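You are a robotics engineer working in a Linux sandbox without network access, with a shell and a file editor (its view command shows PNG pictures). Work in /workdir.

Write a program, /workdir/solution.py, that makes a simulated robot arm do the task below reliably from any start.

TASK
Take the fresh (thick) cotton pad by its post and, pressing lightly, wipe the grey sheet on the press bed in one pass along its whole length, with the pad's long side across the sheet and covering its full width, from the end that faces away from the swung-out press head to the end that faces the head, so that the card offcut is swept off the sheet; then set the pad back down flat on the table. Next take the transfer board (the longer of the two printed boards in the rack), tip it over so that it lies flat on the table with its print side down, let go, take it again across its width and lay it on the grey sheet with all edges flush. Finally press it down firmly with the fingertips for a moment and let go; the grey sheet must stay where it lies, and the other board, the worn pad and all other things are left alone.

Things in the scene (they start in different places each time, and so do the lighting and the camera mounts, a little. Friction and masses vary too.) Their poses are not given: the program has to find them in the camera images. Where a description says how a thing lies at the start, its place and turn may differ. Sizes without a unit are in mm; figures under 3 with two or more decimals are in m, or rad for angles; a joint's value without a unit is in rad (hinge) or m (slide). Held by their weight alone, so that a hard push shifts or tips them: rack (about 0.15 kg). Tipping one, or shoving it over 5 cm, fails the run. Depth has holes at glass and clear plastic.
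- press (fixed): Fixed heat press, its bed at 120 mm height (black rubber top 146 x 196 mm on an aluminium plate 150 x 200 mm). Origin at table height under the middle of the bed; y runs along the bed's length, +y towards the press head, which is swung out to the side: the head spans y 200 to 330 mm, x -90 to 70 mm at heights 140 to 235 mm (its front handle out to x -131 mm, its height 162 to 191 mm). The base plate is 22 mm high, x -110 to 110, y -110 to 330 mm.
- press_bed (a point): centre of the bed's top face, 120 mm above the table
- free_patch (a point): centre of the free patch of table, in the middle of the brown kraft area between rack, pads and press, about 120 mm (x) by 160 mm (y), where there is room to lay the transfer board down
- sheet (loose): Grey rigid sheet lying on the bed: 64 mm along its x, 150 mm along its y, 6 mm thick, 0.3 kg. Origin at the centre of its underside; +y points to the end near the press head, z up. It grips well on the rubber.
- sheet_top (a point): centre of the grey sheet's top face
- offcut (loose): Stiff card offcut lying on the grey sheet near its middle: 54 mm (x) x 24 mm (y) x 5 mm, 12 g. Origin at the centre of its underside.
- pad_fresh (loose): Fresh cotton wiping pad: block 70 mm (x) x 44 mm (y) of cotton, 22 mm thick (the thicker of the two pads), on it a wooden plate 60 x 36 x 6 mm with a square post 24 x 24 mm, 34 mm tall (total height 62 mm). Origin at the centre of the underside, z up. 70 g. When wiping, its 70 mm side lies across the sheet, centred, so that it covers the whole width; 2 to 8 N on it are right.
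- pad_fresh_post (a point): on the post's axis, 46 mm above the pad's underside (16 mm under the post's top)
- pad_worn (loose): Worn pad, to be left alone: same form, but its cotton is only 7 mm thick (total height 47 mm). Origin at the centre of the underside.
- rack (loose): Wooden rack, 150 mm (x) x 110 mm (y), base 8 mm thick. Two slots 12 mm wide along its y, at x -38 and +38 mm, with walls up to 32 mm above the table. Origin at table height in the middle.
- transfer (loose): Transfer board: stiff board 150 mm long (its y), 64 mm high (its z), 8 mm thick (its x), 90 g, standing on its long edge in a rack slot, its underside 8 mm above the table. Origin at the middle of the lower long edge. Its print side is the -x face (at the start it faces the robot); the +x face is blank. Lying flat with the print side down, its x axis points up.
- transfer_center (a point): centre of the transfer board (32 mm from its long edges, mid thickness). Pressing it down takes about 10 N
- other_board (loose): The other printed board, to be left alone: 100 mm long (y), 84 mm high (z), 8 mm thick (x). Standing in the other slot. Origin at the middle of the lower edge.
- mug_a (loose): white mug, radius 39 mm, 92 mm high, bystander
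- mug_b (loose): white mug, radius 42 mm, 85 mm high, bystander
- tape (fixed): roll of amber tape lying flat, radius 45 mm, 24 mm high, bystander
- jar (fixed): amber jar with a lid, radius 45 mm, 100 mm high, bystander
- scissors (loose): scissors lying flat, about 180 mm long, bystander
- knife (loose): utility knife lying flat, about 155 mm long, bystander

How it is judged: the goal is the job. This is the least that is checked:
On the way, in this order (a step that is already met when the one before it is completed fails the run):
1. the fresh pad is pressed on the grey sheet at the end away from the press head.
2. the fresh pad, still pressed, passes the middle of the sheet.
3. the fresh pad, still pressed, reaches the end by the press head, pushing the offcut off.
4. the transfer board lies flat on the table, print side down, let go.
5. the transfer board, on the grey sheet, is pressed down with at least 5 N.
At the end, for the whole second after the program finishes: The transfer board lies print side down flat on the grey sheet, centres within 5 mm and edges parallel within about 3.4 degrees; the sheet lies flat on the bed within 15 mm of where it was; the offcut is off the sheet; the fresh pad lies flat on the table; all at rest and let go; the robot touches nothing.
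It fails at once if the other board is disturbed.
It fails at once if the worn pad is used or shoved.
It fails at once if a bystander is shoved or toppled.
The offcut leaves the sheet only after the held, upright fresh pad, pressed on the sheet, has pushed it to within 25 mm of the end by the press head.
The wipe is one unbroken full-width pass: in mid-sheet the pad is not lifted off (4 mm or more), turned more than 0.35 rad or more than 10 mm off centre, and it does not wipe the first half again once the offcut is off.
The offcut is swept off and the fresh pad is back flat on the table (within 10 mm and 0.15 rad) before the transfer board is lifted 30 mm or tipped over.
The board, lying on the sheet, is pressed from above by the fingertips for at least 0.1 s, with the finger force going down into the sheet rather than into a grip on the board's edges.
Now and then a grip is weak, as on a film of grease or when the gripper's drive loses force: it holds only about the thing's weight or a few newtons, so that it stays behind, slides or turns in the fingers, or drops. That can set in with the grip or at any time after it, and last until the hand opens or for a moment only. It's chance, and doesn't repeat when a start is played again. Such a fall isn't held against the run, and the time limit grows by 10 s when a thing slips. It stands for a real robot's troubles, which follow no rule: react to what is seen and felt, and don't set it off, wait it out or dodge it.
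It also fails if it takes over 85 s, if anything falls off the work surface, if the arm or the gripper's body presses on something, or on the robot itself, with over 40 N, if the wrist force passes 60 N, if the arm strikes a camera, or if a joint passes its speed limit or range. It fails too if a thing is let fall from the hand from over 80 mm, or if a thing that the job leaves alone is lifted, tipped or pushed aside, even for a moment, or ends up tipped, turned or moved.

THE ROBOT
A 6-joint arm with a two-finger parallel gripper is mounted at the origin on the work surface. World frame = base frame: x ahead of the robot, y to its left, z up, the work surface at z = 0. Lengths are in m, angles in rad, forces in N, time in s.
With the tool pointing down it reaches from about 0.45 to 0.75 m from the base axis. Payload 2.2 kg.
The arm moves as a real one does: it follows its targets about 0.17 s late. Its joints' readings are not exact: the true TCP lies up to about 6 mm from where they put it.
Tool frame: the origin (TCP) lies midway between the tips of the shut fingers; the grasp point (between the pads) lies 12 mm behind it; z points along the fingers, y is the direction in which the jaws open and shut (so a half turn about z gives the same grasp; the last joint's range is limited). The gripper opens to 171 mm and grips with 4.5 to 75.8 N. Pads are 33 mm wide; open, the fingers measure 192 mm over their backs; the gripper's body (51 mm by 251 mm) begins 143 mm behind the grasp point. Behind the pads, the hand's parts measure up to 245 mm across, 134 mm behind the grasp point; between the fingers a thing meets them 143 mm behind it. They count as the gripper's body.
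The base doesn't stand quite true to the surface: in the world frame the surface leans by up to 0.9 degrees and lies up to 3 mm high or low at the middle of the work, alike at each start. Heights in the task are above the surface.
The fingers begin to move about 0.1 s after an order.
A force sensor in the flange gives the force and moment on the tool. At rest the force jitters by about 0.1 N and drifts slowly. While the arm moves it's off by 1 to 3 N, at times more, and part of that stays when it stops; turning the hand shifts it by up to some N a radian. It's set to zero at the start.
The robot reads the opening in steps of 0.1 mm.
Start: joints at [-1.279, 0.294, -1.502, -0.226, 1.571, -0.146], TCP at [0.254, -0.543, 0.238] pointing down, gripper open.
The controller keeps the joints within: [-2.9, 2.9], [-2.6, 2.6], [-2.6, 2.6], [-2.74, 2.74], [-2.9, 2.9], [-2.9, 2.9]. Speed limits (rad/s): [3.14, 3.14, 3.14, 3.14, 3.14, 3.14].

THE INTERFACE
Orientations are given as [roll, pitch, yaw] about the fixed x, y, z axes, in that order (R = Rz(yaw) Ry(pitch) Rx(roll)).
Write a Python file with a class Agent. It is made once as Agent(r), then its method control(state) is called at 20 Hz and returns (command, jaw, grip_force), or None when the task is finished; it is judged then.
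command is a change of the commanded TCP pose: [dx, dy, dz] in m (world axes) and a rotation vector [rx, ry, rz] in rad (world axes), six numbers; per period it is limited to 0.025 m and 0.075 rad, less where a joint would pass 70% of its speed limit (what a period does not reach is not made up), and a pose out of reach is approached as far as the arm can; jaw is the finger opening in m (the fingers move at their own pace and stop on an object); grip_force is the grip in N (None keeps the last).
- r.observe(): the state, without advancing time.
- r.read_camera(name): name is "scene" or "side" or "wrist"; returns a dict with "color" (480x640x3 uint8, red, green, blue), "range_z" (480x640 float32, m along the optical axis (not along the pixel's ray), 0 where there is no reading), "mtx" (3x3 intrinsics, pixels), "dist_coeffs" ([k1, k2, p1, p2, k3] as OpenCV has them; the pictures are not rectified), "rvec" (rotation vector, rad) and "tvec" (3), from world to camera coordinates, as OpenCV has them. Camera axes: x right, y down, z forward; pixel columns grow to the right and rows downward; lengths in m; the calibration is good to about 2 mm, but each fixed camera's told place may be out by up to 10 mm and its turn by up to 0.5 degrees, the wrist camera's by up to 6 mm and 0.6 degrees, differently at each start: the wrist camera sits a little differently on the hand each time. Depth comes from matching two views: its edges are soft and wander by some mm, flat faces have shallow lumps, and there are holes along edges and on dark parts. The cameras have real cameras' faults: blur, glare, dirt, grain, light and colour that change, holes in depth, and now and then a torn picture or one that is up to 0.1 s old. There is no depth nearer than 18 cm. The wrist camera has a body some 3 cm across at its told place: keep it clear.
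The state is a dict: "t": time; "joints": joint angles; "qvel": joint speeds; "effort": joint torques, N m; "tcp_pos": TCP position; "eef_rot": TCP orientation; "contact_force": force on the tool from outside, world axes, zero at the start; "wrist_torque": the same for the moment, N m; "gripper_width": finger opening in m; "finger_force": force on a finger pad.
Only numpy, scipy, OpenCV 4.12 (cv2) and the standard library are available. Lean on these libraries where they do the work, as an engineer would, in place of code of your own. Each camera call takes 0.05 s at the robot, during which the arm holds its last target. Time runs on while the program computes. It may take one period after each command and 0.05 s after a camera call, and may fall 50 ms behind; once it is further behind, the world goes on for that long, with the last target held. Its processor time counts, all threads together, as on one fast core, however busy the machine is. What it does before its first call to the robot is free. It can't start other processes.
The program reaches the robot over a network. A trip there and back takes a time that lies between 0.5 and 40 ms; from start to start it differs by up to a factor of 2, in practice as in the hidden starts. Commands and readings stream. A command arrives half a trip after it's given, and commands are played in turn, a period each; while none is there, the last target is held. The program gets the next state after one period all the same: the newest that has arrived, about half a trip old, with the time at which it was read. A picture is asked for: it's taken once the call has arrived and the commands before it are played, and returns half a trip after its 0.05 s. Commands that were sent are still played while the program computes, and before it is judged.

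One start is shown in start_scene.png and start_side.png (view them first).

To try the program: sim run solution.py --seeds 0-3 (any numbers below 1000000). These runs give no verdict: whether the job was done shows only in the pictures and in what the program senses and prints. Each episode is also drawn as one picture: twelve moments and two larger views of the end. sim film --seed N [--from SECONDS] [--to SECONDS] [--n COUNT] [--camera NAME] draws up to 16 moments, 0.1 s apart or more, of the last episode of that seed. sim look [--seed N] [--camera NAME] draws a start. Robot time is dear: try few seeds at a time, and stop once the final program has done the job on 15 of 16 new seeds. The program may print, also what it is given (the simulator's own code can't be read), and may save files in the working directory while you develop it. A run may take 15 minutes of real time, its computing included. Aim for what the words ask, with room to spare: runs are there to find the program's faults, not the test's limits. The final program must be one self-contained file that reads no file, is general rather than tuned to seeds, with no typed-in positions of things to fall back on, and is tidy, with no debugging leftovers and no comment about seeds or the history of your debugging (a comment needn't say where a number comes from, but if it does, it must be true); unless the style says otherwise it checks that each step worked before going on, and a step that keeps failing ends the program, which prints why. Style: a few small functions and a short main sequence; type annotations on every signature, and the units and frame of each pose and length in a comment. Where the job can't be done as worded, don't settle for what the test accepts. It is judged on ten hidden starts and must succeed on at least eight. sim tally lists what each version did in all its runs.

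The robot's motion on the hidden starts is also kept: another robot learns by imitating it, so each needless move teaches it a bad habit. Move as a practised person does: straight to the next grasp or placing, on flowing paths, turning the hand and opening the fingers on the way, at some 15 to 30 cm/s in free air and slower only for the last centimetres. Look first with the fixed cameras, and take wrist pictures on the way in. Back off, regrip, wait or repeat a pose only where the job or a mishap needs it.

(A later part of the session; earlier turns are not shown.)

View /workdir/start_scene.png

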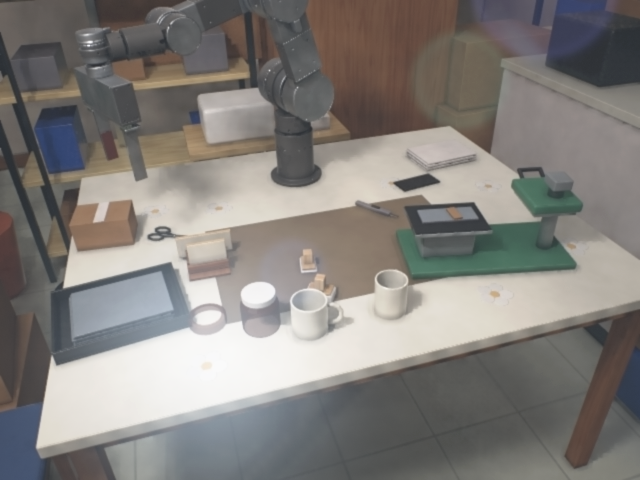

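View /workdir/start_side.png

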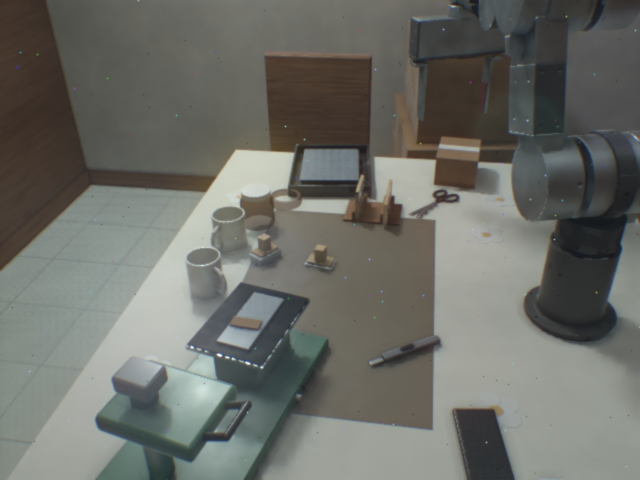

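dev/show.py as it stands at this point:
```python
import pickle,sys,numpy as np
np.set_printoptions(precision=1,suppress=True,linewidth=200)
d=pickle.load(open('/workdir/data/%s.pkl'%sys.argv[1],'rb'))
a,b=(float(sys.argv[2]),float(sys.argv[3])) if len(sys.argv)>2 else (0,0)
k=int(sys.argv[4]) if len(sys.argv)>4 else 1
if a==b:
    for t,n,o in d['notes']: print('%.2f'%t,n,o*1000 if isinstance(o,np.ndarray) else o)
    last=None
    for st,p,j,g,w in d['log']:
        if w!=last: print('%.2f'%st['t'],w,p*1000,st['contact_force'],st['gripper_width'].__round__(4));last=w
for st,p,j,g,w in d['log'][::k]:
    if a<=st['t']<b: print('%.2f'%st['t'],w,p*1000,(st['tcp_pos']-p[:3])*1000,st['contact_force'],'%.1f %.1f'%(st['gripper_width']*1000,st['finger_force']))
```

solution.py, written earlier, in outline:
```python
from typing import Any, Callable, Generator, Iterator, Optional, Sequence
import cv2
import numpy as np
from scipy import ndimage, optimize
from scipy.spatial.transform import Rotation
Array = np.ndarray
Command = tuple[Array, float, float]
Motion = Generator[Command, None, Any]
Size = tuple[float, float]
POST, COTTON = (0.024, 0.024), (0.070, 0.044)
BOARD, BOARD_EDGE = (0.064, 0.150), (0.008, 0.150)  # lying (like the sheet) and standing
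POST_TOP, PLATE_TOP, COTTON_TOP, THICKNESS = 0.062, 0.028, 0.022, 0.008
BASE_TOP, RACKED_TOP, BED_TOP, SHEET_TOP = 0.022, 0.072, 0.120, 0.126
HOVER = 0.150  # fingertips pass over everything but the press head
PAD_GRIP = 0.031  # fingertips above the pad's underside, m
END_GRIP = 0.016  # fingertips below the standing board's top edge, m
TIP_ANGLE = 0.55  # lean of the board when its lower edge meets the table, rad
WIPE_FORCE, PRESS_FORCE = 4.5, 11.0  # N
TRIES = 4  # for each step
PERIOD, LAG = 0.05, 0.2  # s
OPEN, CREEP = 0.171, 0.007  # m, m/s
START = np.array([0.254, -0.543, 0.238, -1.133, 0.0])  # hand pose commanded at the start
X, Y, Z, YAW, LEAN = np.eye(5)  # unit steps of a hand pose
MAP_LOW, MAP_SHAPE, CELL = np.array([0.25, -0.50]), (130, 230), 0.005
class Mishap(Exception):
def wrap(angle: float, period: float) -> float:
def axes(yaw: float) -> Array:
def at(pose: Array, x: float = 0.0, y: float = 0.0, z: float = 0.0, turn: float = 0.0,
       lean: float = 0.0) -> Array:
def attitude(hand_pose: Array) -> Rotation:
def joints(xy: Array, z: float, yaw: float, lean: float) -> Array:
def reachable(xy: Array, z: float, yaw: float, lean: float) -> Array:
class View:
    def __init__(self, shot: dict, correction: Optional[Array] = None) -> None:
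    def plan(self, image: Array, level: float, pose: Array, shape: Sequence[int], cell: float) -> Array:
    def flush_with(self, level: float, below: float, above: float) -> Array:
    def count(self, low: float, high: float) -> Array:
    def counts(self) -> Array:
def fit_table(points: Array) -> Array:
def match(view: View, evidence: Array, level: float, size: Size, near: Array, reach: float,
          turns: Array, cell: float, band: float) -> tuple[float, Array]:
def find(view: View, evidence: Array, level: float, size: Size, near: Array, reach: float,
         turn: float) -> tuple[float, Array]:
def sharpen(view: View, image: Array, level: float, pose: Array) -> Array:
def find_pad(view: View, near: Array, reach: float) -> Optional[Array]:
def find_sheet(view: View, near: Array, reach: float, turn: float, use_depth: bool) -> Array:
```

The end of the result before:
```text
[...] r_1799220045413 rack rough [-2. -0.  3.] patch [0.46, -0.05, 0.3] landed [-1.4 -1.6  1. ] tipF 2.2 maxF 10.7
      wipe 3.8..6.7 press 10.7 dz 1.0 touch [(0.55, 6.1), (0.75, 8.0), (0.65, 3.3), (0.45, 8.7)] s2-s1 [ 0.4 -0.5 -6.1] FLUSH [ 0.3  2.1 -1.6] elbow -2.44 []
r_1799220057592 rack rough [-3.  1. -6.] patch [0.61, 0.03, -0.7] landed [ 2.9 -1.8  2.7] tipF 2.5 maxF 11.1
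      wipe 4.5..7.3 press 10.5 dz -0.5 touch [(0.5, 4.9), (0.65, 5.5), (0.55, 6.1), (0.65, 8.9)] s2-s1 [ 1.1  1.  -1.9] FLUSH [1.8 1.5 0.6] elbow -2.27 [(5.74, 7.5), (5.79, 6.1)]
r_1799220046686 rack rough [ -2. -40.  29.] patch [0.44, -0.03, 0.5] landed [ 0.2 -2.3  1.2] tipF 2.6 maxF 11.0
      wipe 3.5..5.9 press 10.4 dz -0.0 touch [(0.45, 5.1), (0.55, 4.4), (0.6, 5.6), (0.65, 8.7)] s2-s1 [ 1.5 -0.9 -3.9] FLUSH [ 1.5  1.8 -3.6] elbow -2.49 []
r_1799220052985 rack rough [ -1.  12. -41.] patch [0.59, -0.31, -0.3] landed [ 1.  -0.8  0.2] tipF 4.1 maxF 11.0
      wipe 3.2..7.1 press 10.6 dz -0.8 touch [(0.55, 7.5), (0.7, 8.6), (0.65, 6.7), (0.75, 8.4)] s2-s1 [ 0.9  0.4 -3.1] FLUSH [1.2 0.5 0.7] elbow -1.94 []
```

```bash
cd /workdir; python3 dev/show.py r_1799220020694 17.6 19.3 | cut -c1-150; python3 dev/show.py r_1799220057592 5.1 6.9| cut -c1-150;  sim film --seed 7 --from 17.6 --to 24 --n 12 --camera side
```

```text
17.64 tip_board/tip/descend/move/wait [ 498.8 -266.2   64.4  205.1  500. ] [ 1.  -1.8 33.9] [-0.8  1.3  0.1] 171.0 0.0
17.69 tip_board/tip/descend/move/wait [ 498.8 -266.2   59.9  205.1  500. ] [ 0.5 -1.  30.1] [-1.5  0.9 -0.1] 171.0 0.0
17.74 tip_board/tip/descend/move/wait [ 498.8 -266.2   56.9  205.1  500. ] [ 0.1 -0.4 25.3] [-1.5  1.4 -0.4] 171.0 0.0
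17.79 tip_board/tip/descend/move/wait [ 498.8 -266.2   55.5  205.1  500. ] [-0.3 -0.1 19.5] [-1.5  1.8 -1. ] 171.0 0.0
17.84 tip_board/tip/grasp [ 498.8 -266.2   55.4  205.1  500. ] [-0.6  0.2 13.3] [-1.5  1.4 -1. ] 171.0 0.0
17.89 tip_board/tip/grasp [ 498.8 -266.2   55.4  205.1  500. ] [-0.8  0.3  8.2] [-1.4  1.6 -1. ] 171.0 0.0
17.94 tip_board/tip/grasp [ 498.8 -266.2   55.4  205.1  500. ] [-0.9  0.4  4.5] [-1.5  1.5 -0.7] 171.0 0.0
17.99 tip_board/tip/grasp [ 498.8 -266.2   55.4  205.1  500. ] [-0.7  0.2  2.5] [-1.7  0.8 -0.2] 169.6 0.0
18.04 tip_board/tip/grasp [ 498.8 -266.2   55.4  205.1  500. ] [-0.1 -0.   1.7] [-1.7  0.8  0.1] 165.0 0.0
18.09 tip_board/tip/grasp [ 498.8 -266.2   55.4  205.1  500. ] [ 0.5 -0.4  1.7] [-1.7  1.2  0.1] 159.3 0.0
18.14 tip_board/tip/grasp [ 498.8 -266.2   55.4  205.1  500. ] [ 1.  -0.7  1.9] [-1.8  1.3  0.1] 153.1 0.0
18.19 tip_board/tip/grasp [ 498.8 -266.2   55.4  205.1  500. ] [ 1.1 -0.7  1.9] [-2.1  1.7  1.8] 149.7 20.0
18.24 tip_board/tip/move/wait [ 498.8 -266.2   56.6  205.1  500. ] [ 1.2 -0.7  0.6] [-2.3  1.8  3. ] 149.7 20.0
18.29 tip_board/tip/move/wait [ 498.8 -266.2   60.3  205.1  500. ] [ 1.2 -0.7 -3.1] [-2.4  2.2  4.1] 149.7 20.0
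18.34 tip_board/tip/move/wait [ 498.8 -266.2   66.1  205.1  500. ] [ 1.2 -0.7 -9. ] [-2.4  2.4  5.4] 149.7 20.0
18.39 tip_board/tip/move/wait [ 498.8 -266.2   74.   205.1  500. ] [  1.1  -0.7 -17. ] [-1.4  0.9  1.1] 149.8 8.9
18.44 tip_board/tip/move/wait [ 498.8 -266.2   83.4  205.1  500. ] [ -0.3  -0.2 -26.6] [-1.1  0.4 -0.9] 149.9 7.1
18.49 tip_board/tip/move/wait [ 498.8 -266.2   93.8  205.1  500. ] [ -2.2   1.  -35.8] [-2.   1.5 -3. ] 149.9 6.8
18.54 tip_board/tip/move/wait [ 498.8 -266.2  104.9  205.1  500. ] [ -2.8   1.6 -42.6] [-2.2  1.7 -2.8] 149.8 6.8
18.59 tip_board/tip/move/wait [ 498.8 -266.2  115.9  205.1  500. ] [ -2.    1.2 -46.2] [-1.6  1.3 -2.7] 149.2 6.5
18.64 back_off/move/wait [ 498.8 -266.2  117.2  205.1  500. ] [ -0.8   0.3 -38.2] [-1.   1.2 -1.3] 138.1 0.0
18.69 back_off/move/wait [ 498.8 -266.2  121.   205.1  500. ] [ -0.    0.  -31.9] [-1.6  1.5 -0.7] 125.4 0.0
18.74 back_off/move/wait [ 498.8 -266.2  126.7  205.1  500. ] [  0.6  -0.2 -27.3] [-2.2  1.4 -0.6] 112.7 0.0
18.79 back_off/move/wait [ 498.8 -266.2  133.6  205.1  500. ] [  2.   -1.1 -24.9] [-1.1  1.2  1.6] 109.9 0.0
18.84 back_off/move/wait [ 498.8 -266.2  140.8  205.1  500. ] [  2.5  -1.4 -25.4] [-0.2  0.9  2.2] 114.5 0.0
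18.89 tip_board/search/wait [ 498.8 -266.2  147.4  205.1  500. ] [  1.5  -0.7 -27.5] [-2.   1.   0.2] 120.2 0.0
18.94 tip_board/search/wait [ 498.8 -266.2  152.5  205.1  500. ] [  0.2   0.  -28.1] [-2.2  1.2 -1. ] 126.4 0.0
18.99 tip_board/tip/travel/wait [ 498.4 -266.2  154.8  205.3  500. ] [  0.1   0.2 -24.8] [-1.9  1.4 -1.9] 132.7 0.0
5.14 wipe_sheet/take_pad/grasp [483.9  53.   26.7 985.8   0. ] [ 0.1 -0.6  8.9] [ 1.6  2.3 -0.2] 70.7 0.0
5.19 wipe_sheet/take_pad/grasp [483.9  53.   26.7 985.8   0. ] [-0.2 -0.5  4.8] [ 1.9  2.3 -0.3] 64.3 0.0
5.24 wipe_sheet/take_pad/grasp [483.9  53.   26.7 985.8   0. ] [-0.4 -0.5  2.1] [ 2.1  1.9 -0.5] 58.0 0.0
5.29 wipe_sheet/take_pad/grasp [483.9  53.   26.7 985.8   0. ] [-0.2 -0.5  1. ] [ 1.8  2.2 -0.4] 51.6 0.0
5.34 wipe_sheet/take_pad/grasp [483.9  53.   26.7 985.8   0. ] [ 0.4 -0.5  1. ] [1.5 2.2 0.2] 45.3 0.0
5.39 wipe_sheet/take_pad/grasp [483.9  53.   26.7 985.8   0. ] [ 1.1 -0.6  1.3] [1.5 2.4 0.7] 38.9 0.0
5.44 wipe_sheet/take_pad/grasp [483.9  53.   26.7 985.8   0. ] [ 1.4 -0.5  1.6] [1.5 2.  0.7] 32.6 0.0
5.49 wipe_sheet/take_pad/grasp [483.9  53.   26.7 985.8   0. ] [ 1.3 -0.5  1.6] [1.6 2.2 0.3] 26.2 0.0
5.54 wipe_sheet/take_pad/grasp [483.9  53.   26.7 985.8   0. ] [ 1.3 -0.5  1.5] [1.2 2.2 1.2] 23.9 15.0
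5.59 wipe_sheet/sweep/travel/move/wait [483.9  53.   27.7 985.8   0. ] [ 1.3 -0.4  0.6] [0.7 2.1 2.1] 23.9 15.0
5.64 wipe_sheet/sweep/travel/move/wait [483.9  53.   30.6 985.8   0. ] [ 1.3 -0.4 -2.4] [0.3 2.1 3.2] 23.9 15.0
5.69 wipe_sheet/sweep/travel/move/wait [483.9  53.   35.4 985.8   0. ] [ 1.3 -0.4 -7.1] [1.1 2.  3.1] 23.9 15.0
5.74 wipe_sheet/sweep/travel/move/wait [483.9  53.   41.9 985.8   0. ] [  1.2  -0.5 -13.8] [2.7 1.3 1.4] 24.0 7.5
5.79 wipe_sheet/sweep/travel/move/wait [483.9  53.   50.1 985.8   0. ] [ -0.2  -0.5 -22. ] [ 2.1  1.3 -0.4] 24.0 6.1
5.84 wipe_sheet/sweep/travel/move/wait [483.9  53.   59.7 985.8   0. ] [ -2.1  -0.2 -30.7] [ 1.7  2.  -2.1] 24.0 6.0
5.89 wipe_sheet/sweep/travel/move/wait [483.9  53.   70.5 985.8   0. ] [ -3.2  -0.2 -38.2] [ 1.3  1.6 -2. ] 24.0 6.0
5.94 wipe_sheet/sweep/travel/move/wait [483.9  53.   82.3 985.8   0. ] [ -2.9  -0.2 -44.3] [ 2.3  1.7 -1.6] 24.0 6.0
5.99 wipe_sheet/sweep/travel/move/wait [483.9  53.   94.9 985.8   0. ] [ -2.5  -0.2 -49.4] [ 1.9  2.1 -1.7] 24.0 6.0
6.04 wipe_sheet/sweep/travel/move/wait [483.9  53.  107.9 985.8   0. ] [ -2.3  -0.3 -53.7] [ 1.4  1.3 -2.1] 23.8 5.9
6.09 back_off/move/wait [483.9  53.  109.2 985.8   0. ] [ -2.   -0.2 -45. ] [ 1.4  1.8 -0.4] 13.4 0.0
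6.14 back_off/move/wait [483.9  53.  113.  985.8   0. ] [ -1.5  -0.3 -37.6] [ 2.3  1.8 -0.4] 4.7 0.0
6.19 back_off/move/wait [483.9  53.  118.8 985.8   0. ] [ -0.7  -0.3 -31.3] [0.9 2.3 0.4] 1.6 0.0
6.24 back_off/move/wait [483.9  53.  125.9 985.8   0. ] [  1.6  -0.3 -26.9] [2.4 2.  2.5] 2.6 0.0
6.29 back_off/move/wait [483.9  53.  133.3 985.8   0. ] [  2.2  -0.4 -26.7] [2.1 1.8 2. ] 7.2 0.0
6.34 wipe_sheet/search/wait [483.9  53.  140.2 985.8   0. ] [  0.6  -0.3 -29. ] [ 2.1  1.3 -0.5] 12.9 0.0
6.39 wipe_sheet/search/wait [483.9  53.  145.7 985.8   0. ] [ -1.1  -0.2 -30.1] [ 1.2  2.1 -1.2] 19.0 0.0
6.44 wipe_sheet/take_pad/travel/wait [483.7  53.2 149.  985.6   0. ] [ -1.6  -0.4 -27.6] [ 1.2  1.7 -1. ] 25.3 0.0
6.56 wipe_sheet/take_pad/travel/wait [483.2  53.7 149.6 985.2   0. ] [  0.5  -0.9 -12. ] [1.7 2.2 1.2] 40.1 0.0
6.61 wipe_sheet/take_pad/travel/wait [482.4  54.3 149.1 984.8   0. ] [ 2.1 -1.6 -6.6] [2.1 2.5 2. ] 46.4 0.0
6.66 wipe_sheet/take_pad/travel/wait [481.8  54.9 148.4 984.3   0. ] [ 2.1 -2.2 -3.4] [1.5 2.  0.3] 52.8 0.0
6.71 wipe_sheet/take_pad/travel/wait [481.5  55.2 147.6 984.1   0. ] [ 1.7 -2.2 -1. ] [ 2.3  2.  -0.8] 59.1 0.0
6.76 wipe_sheet/take_pad/travel/wait [481.5  55.2 146.6 984.1   0. ] [ 1.3 -1.9  1.1] [1.9 2.2 0.2] 65.5 0.0
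6.81 wipe_sheet/take_pad/travel/wait [481.5  55.2 145.5 984.1   0. ] [ 1.  -1.5  2.6] [ 1.8  2.4 -0.3] 71.8 0.0
6.86 wipe_sheet/take_pad/travel/wait [481.5  55.2 144.3 984.1   0. ] [ 0.8 -1.   3.8] [ 1.9  2.4 -0.1] 78.2 0.0
picture: /workdir/pics/part_0_7.png
```

View /workdir/pics/part_0_7.png

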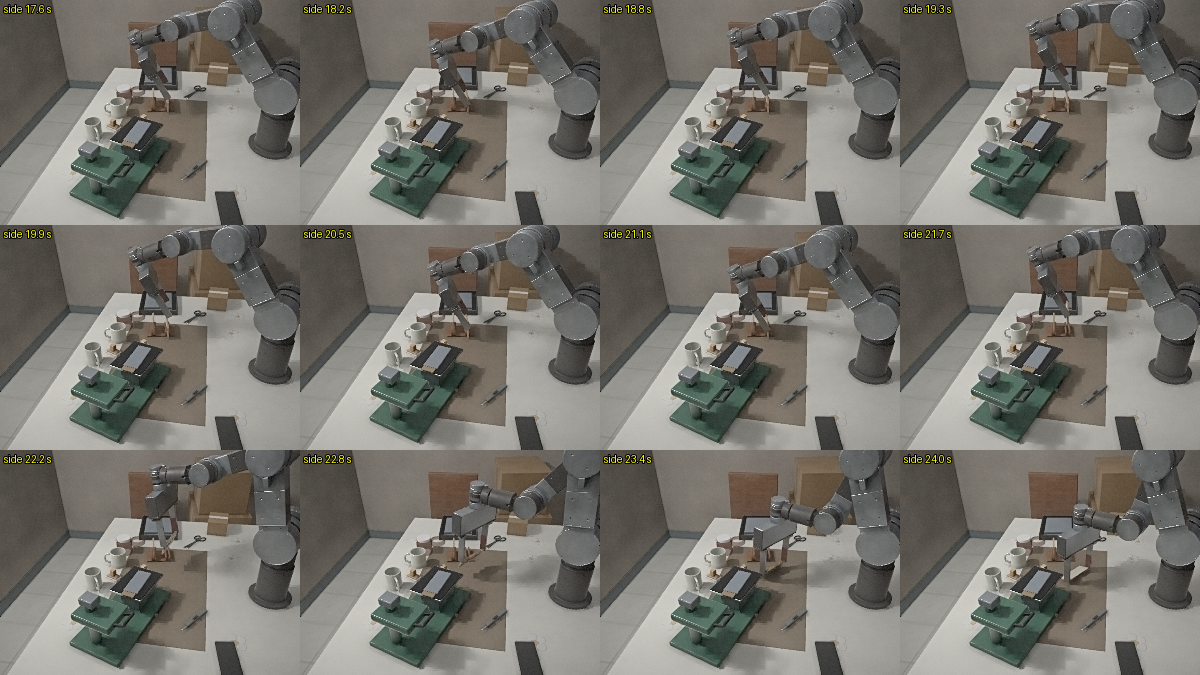

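```bash
cd /workdir; cat > dev/t7.py <<'E'
import sys;sys.path.insert(0,'/workdir')
from solution import *
import pickle,time
np.set_printoptions(precision=1,suppress=True,linewidth=250)
def rel(a,b): return np.r_[axes(b[3])@(a-b)[:2],wrap(a[3]-b[3],np.pi)]*1000
for n in sys.argv[1:]:
    d=pickle.load(open('/workdir/data/%s.pkl'%n,'rb'))
    corr,mount=calibrate_wrist([s[2] for s in d['shots'][2:5]],d['shots'][2][3])
    sh=[x[2] for x in d['notes'] if x[1]=='find_sheet'];ly=[x[2] for x in d['notes'] if x[1]=='find_lying']
    W=[s for s in d['shots'] if s[4].endswith('sweep/look')][-1];L=[s for s in d['shots'] if s[4]=='lay_board/look']
    v=View(L[0][2],corr);T=np.linalg.inv(mount@v.to_camera);tcp=np.r_[T[:3,3],np.arctan2(T[1,0],T[0,0])-np.pi/2]
    x,y,z=cv2.transform(v.points,(mount@v.to_camera)[:3]).transpose(2,0,1)
    m=(abs(x)<.06)&(abs(y)<.02)&(abs(z)<.02);lv=np.median(v.level[m]);sl=np.polyfit(x[m],v.level[m],1)
    sc,p=find(v,v.flush_with(lv,.008,.006),lv,BOARD,tcp,.01,.05);q=sharpen(v,v.grey,lv,p)
    st=[l for l in d['log'] if l[4]=='lay_board/release'][0][0];e=rel(np.r_[st['tcp_pos'],st['eef_rot'][2]-np.pi/2],sh[-1])
    print(n,'board z %.1f slope %.3f'%(np.median(z[m])*1000,sl[0]),'%.2f'%sc,rel(p,tcp),rel(q,tcp),'tcp err',e,'flush',rel(ly[-1],sh[-1]),end='  ')
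    v=View(W[2],corr);x,y,z=cv2.transform(v.points,(mount@v.to_camera)[:3]).transpose(2,0,1)
    m=(abs(y)<.012)&(x>0.015)&(x<.05)&(z>-.004)&(z<.016);pl=m&(abs(x-.023)<.005);zz=np.median(z[pl])
    print('pad z %.1f front %.1f plate %.1f'%(zz*1000,np.percentile(x[m],98)*1000,np.percentile(x[m&(abs(z-zz)<.003)],98)*1000))
E
python3 dev/t7.py $(cat dev/names)
```

```text
r_1799220013124 board z -5.6 slope 0.005 0.37 [0.5 2.  7. ] [ -0.5   1.7 -12.3] tcp err [ 1.6  0.2 -0.5] flush [ 1.5  2.4 -2.9]  pad z 5.1 front 33.7 plate 29.8
r_1799220020694 board z -5.2 slope 0.003 0.36 [0.5 1.  7. ] [0.3 1.7 2.7] tcp err [ 1.3  0.4 -0.5] flush [ 1.   2.1 -0.1]  pad z 5.7 front 34.1 plate 29.6
r_1799220016461 board z -5.1 slope 0.004 0.34 [0.5 1.  7. ] [0.5 1.6 1.3] tcp err [ 0.9 -0.5 -0.8] flush [ 1.7  1.4 -0.4]  pad z 4.9 front 33.6 plate 28.2
r_1799220015237 board z -5.1 slope 0.006 0.36 [ 0.5 -0.5  7. ] [ 0.5 -0.2  3.3] tcp err [ 0.5 -0.1 -0.7] flush [1.1 0.4 0.7]  pad z 5.1 front 32.2 plate 27.6
r_1799220045413 board z -5.1 slope 0.000 0.34 [-0.  1.  7.] [0.1 1.3 1.4] tcp err [ 1.1  0.5 -0.4] flush [ 0.3  2.1 -1.6]  pad z 5.2 front 32.8 plate 28.0
r_1799220057592 board z -4.8 slope 0.005 0.36 [0.5 0.5 7. ] [0.3 0.9 0.1] tcp err [ 1.3  0.3 -0.4] flush [1.8 1.5 0.6]  pad z 5.5 front 32.8 plate 28.5
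r_1799220046686 board z -6.3 slope 0.003 0.36 [-0.  2.  0.] [0.2 2.1 1.2] tcp err [ 1.4  0.1 -0.5] flush [ 1.5  1.8 -3.6]  pad z 4.5 front 33.1 plate 28.7
r_1799220052985 board z -5.1 slope 0.005 0.36 [ 0.5 -0.5  7. ] [ 0.2 -0.4  5. ] tcp err [ 1.1  0.6 -0.4] flush [1.2 0.5 0.7]  pad z 5.1 front 33.1 plate 28.0
```

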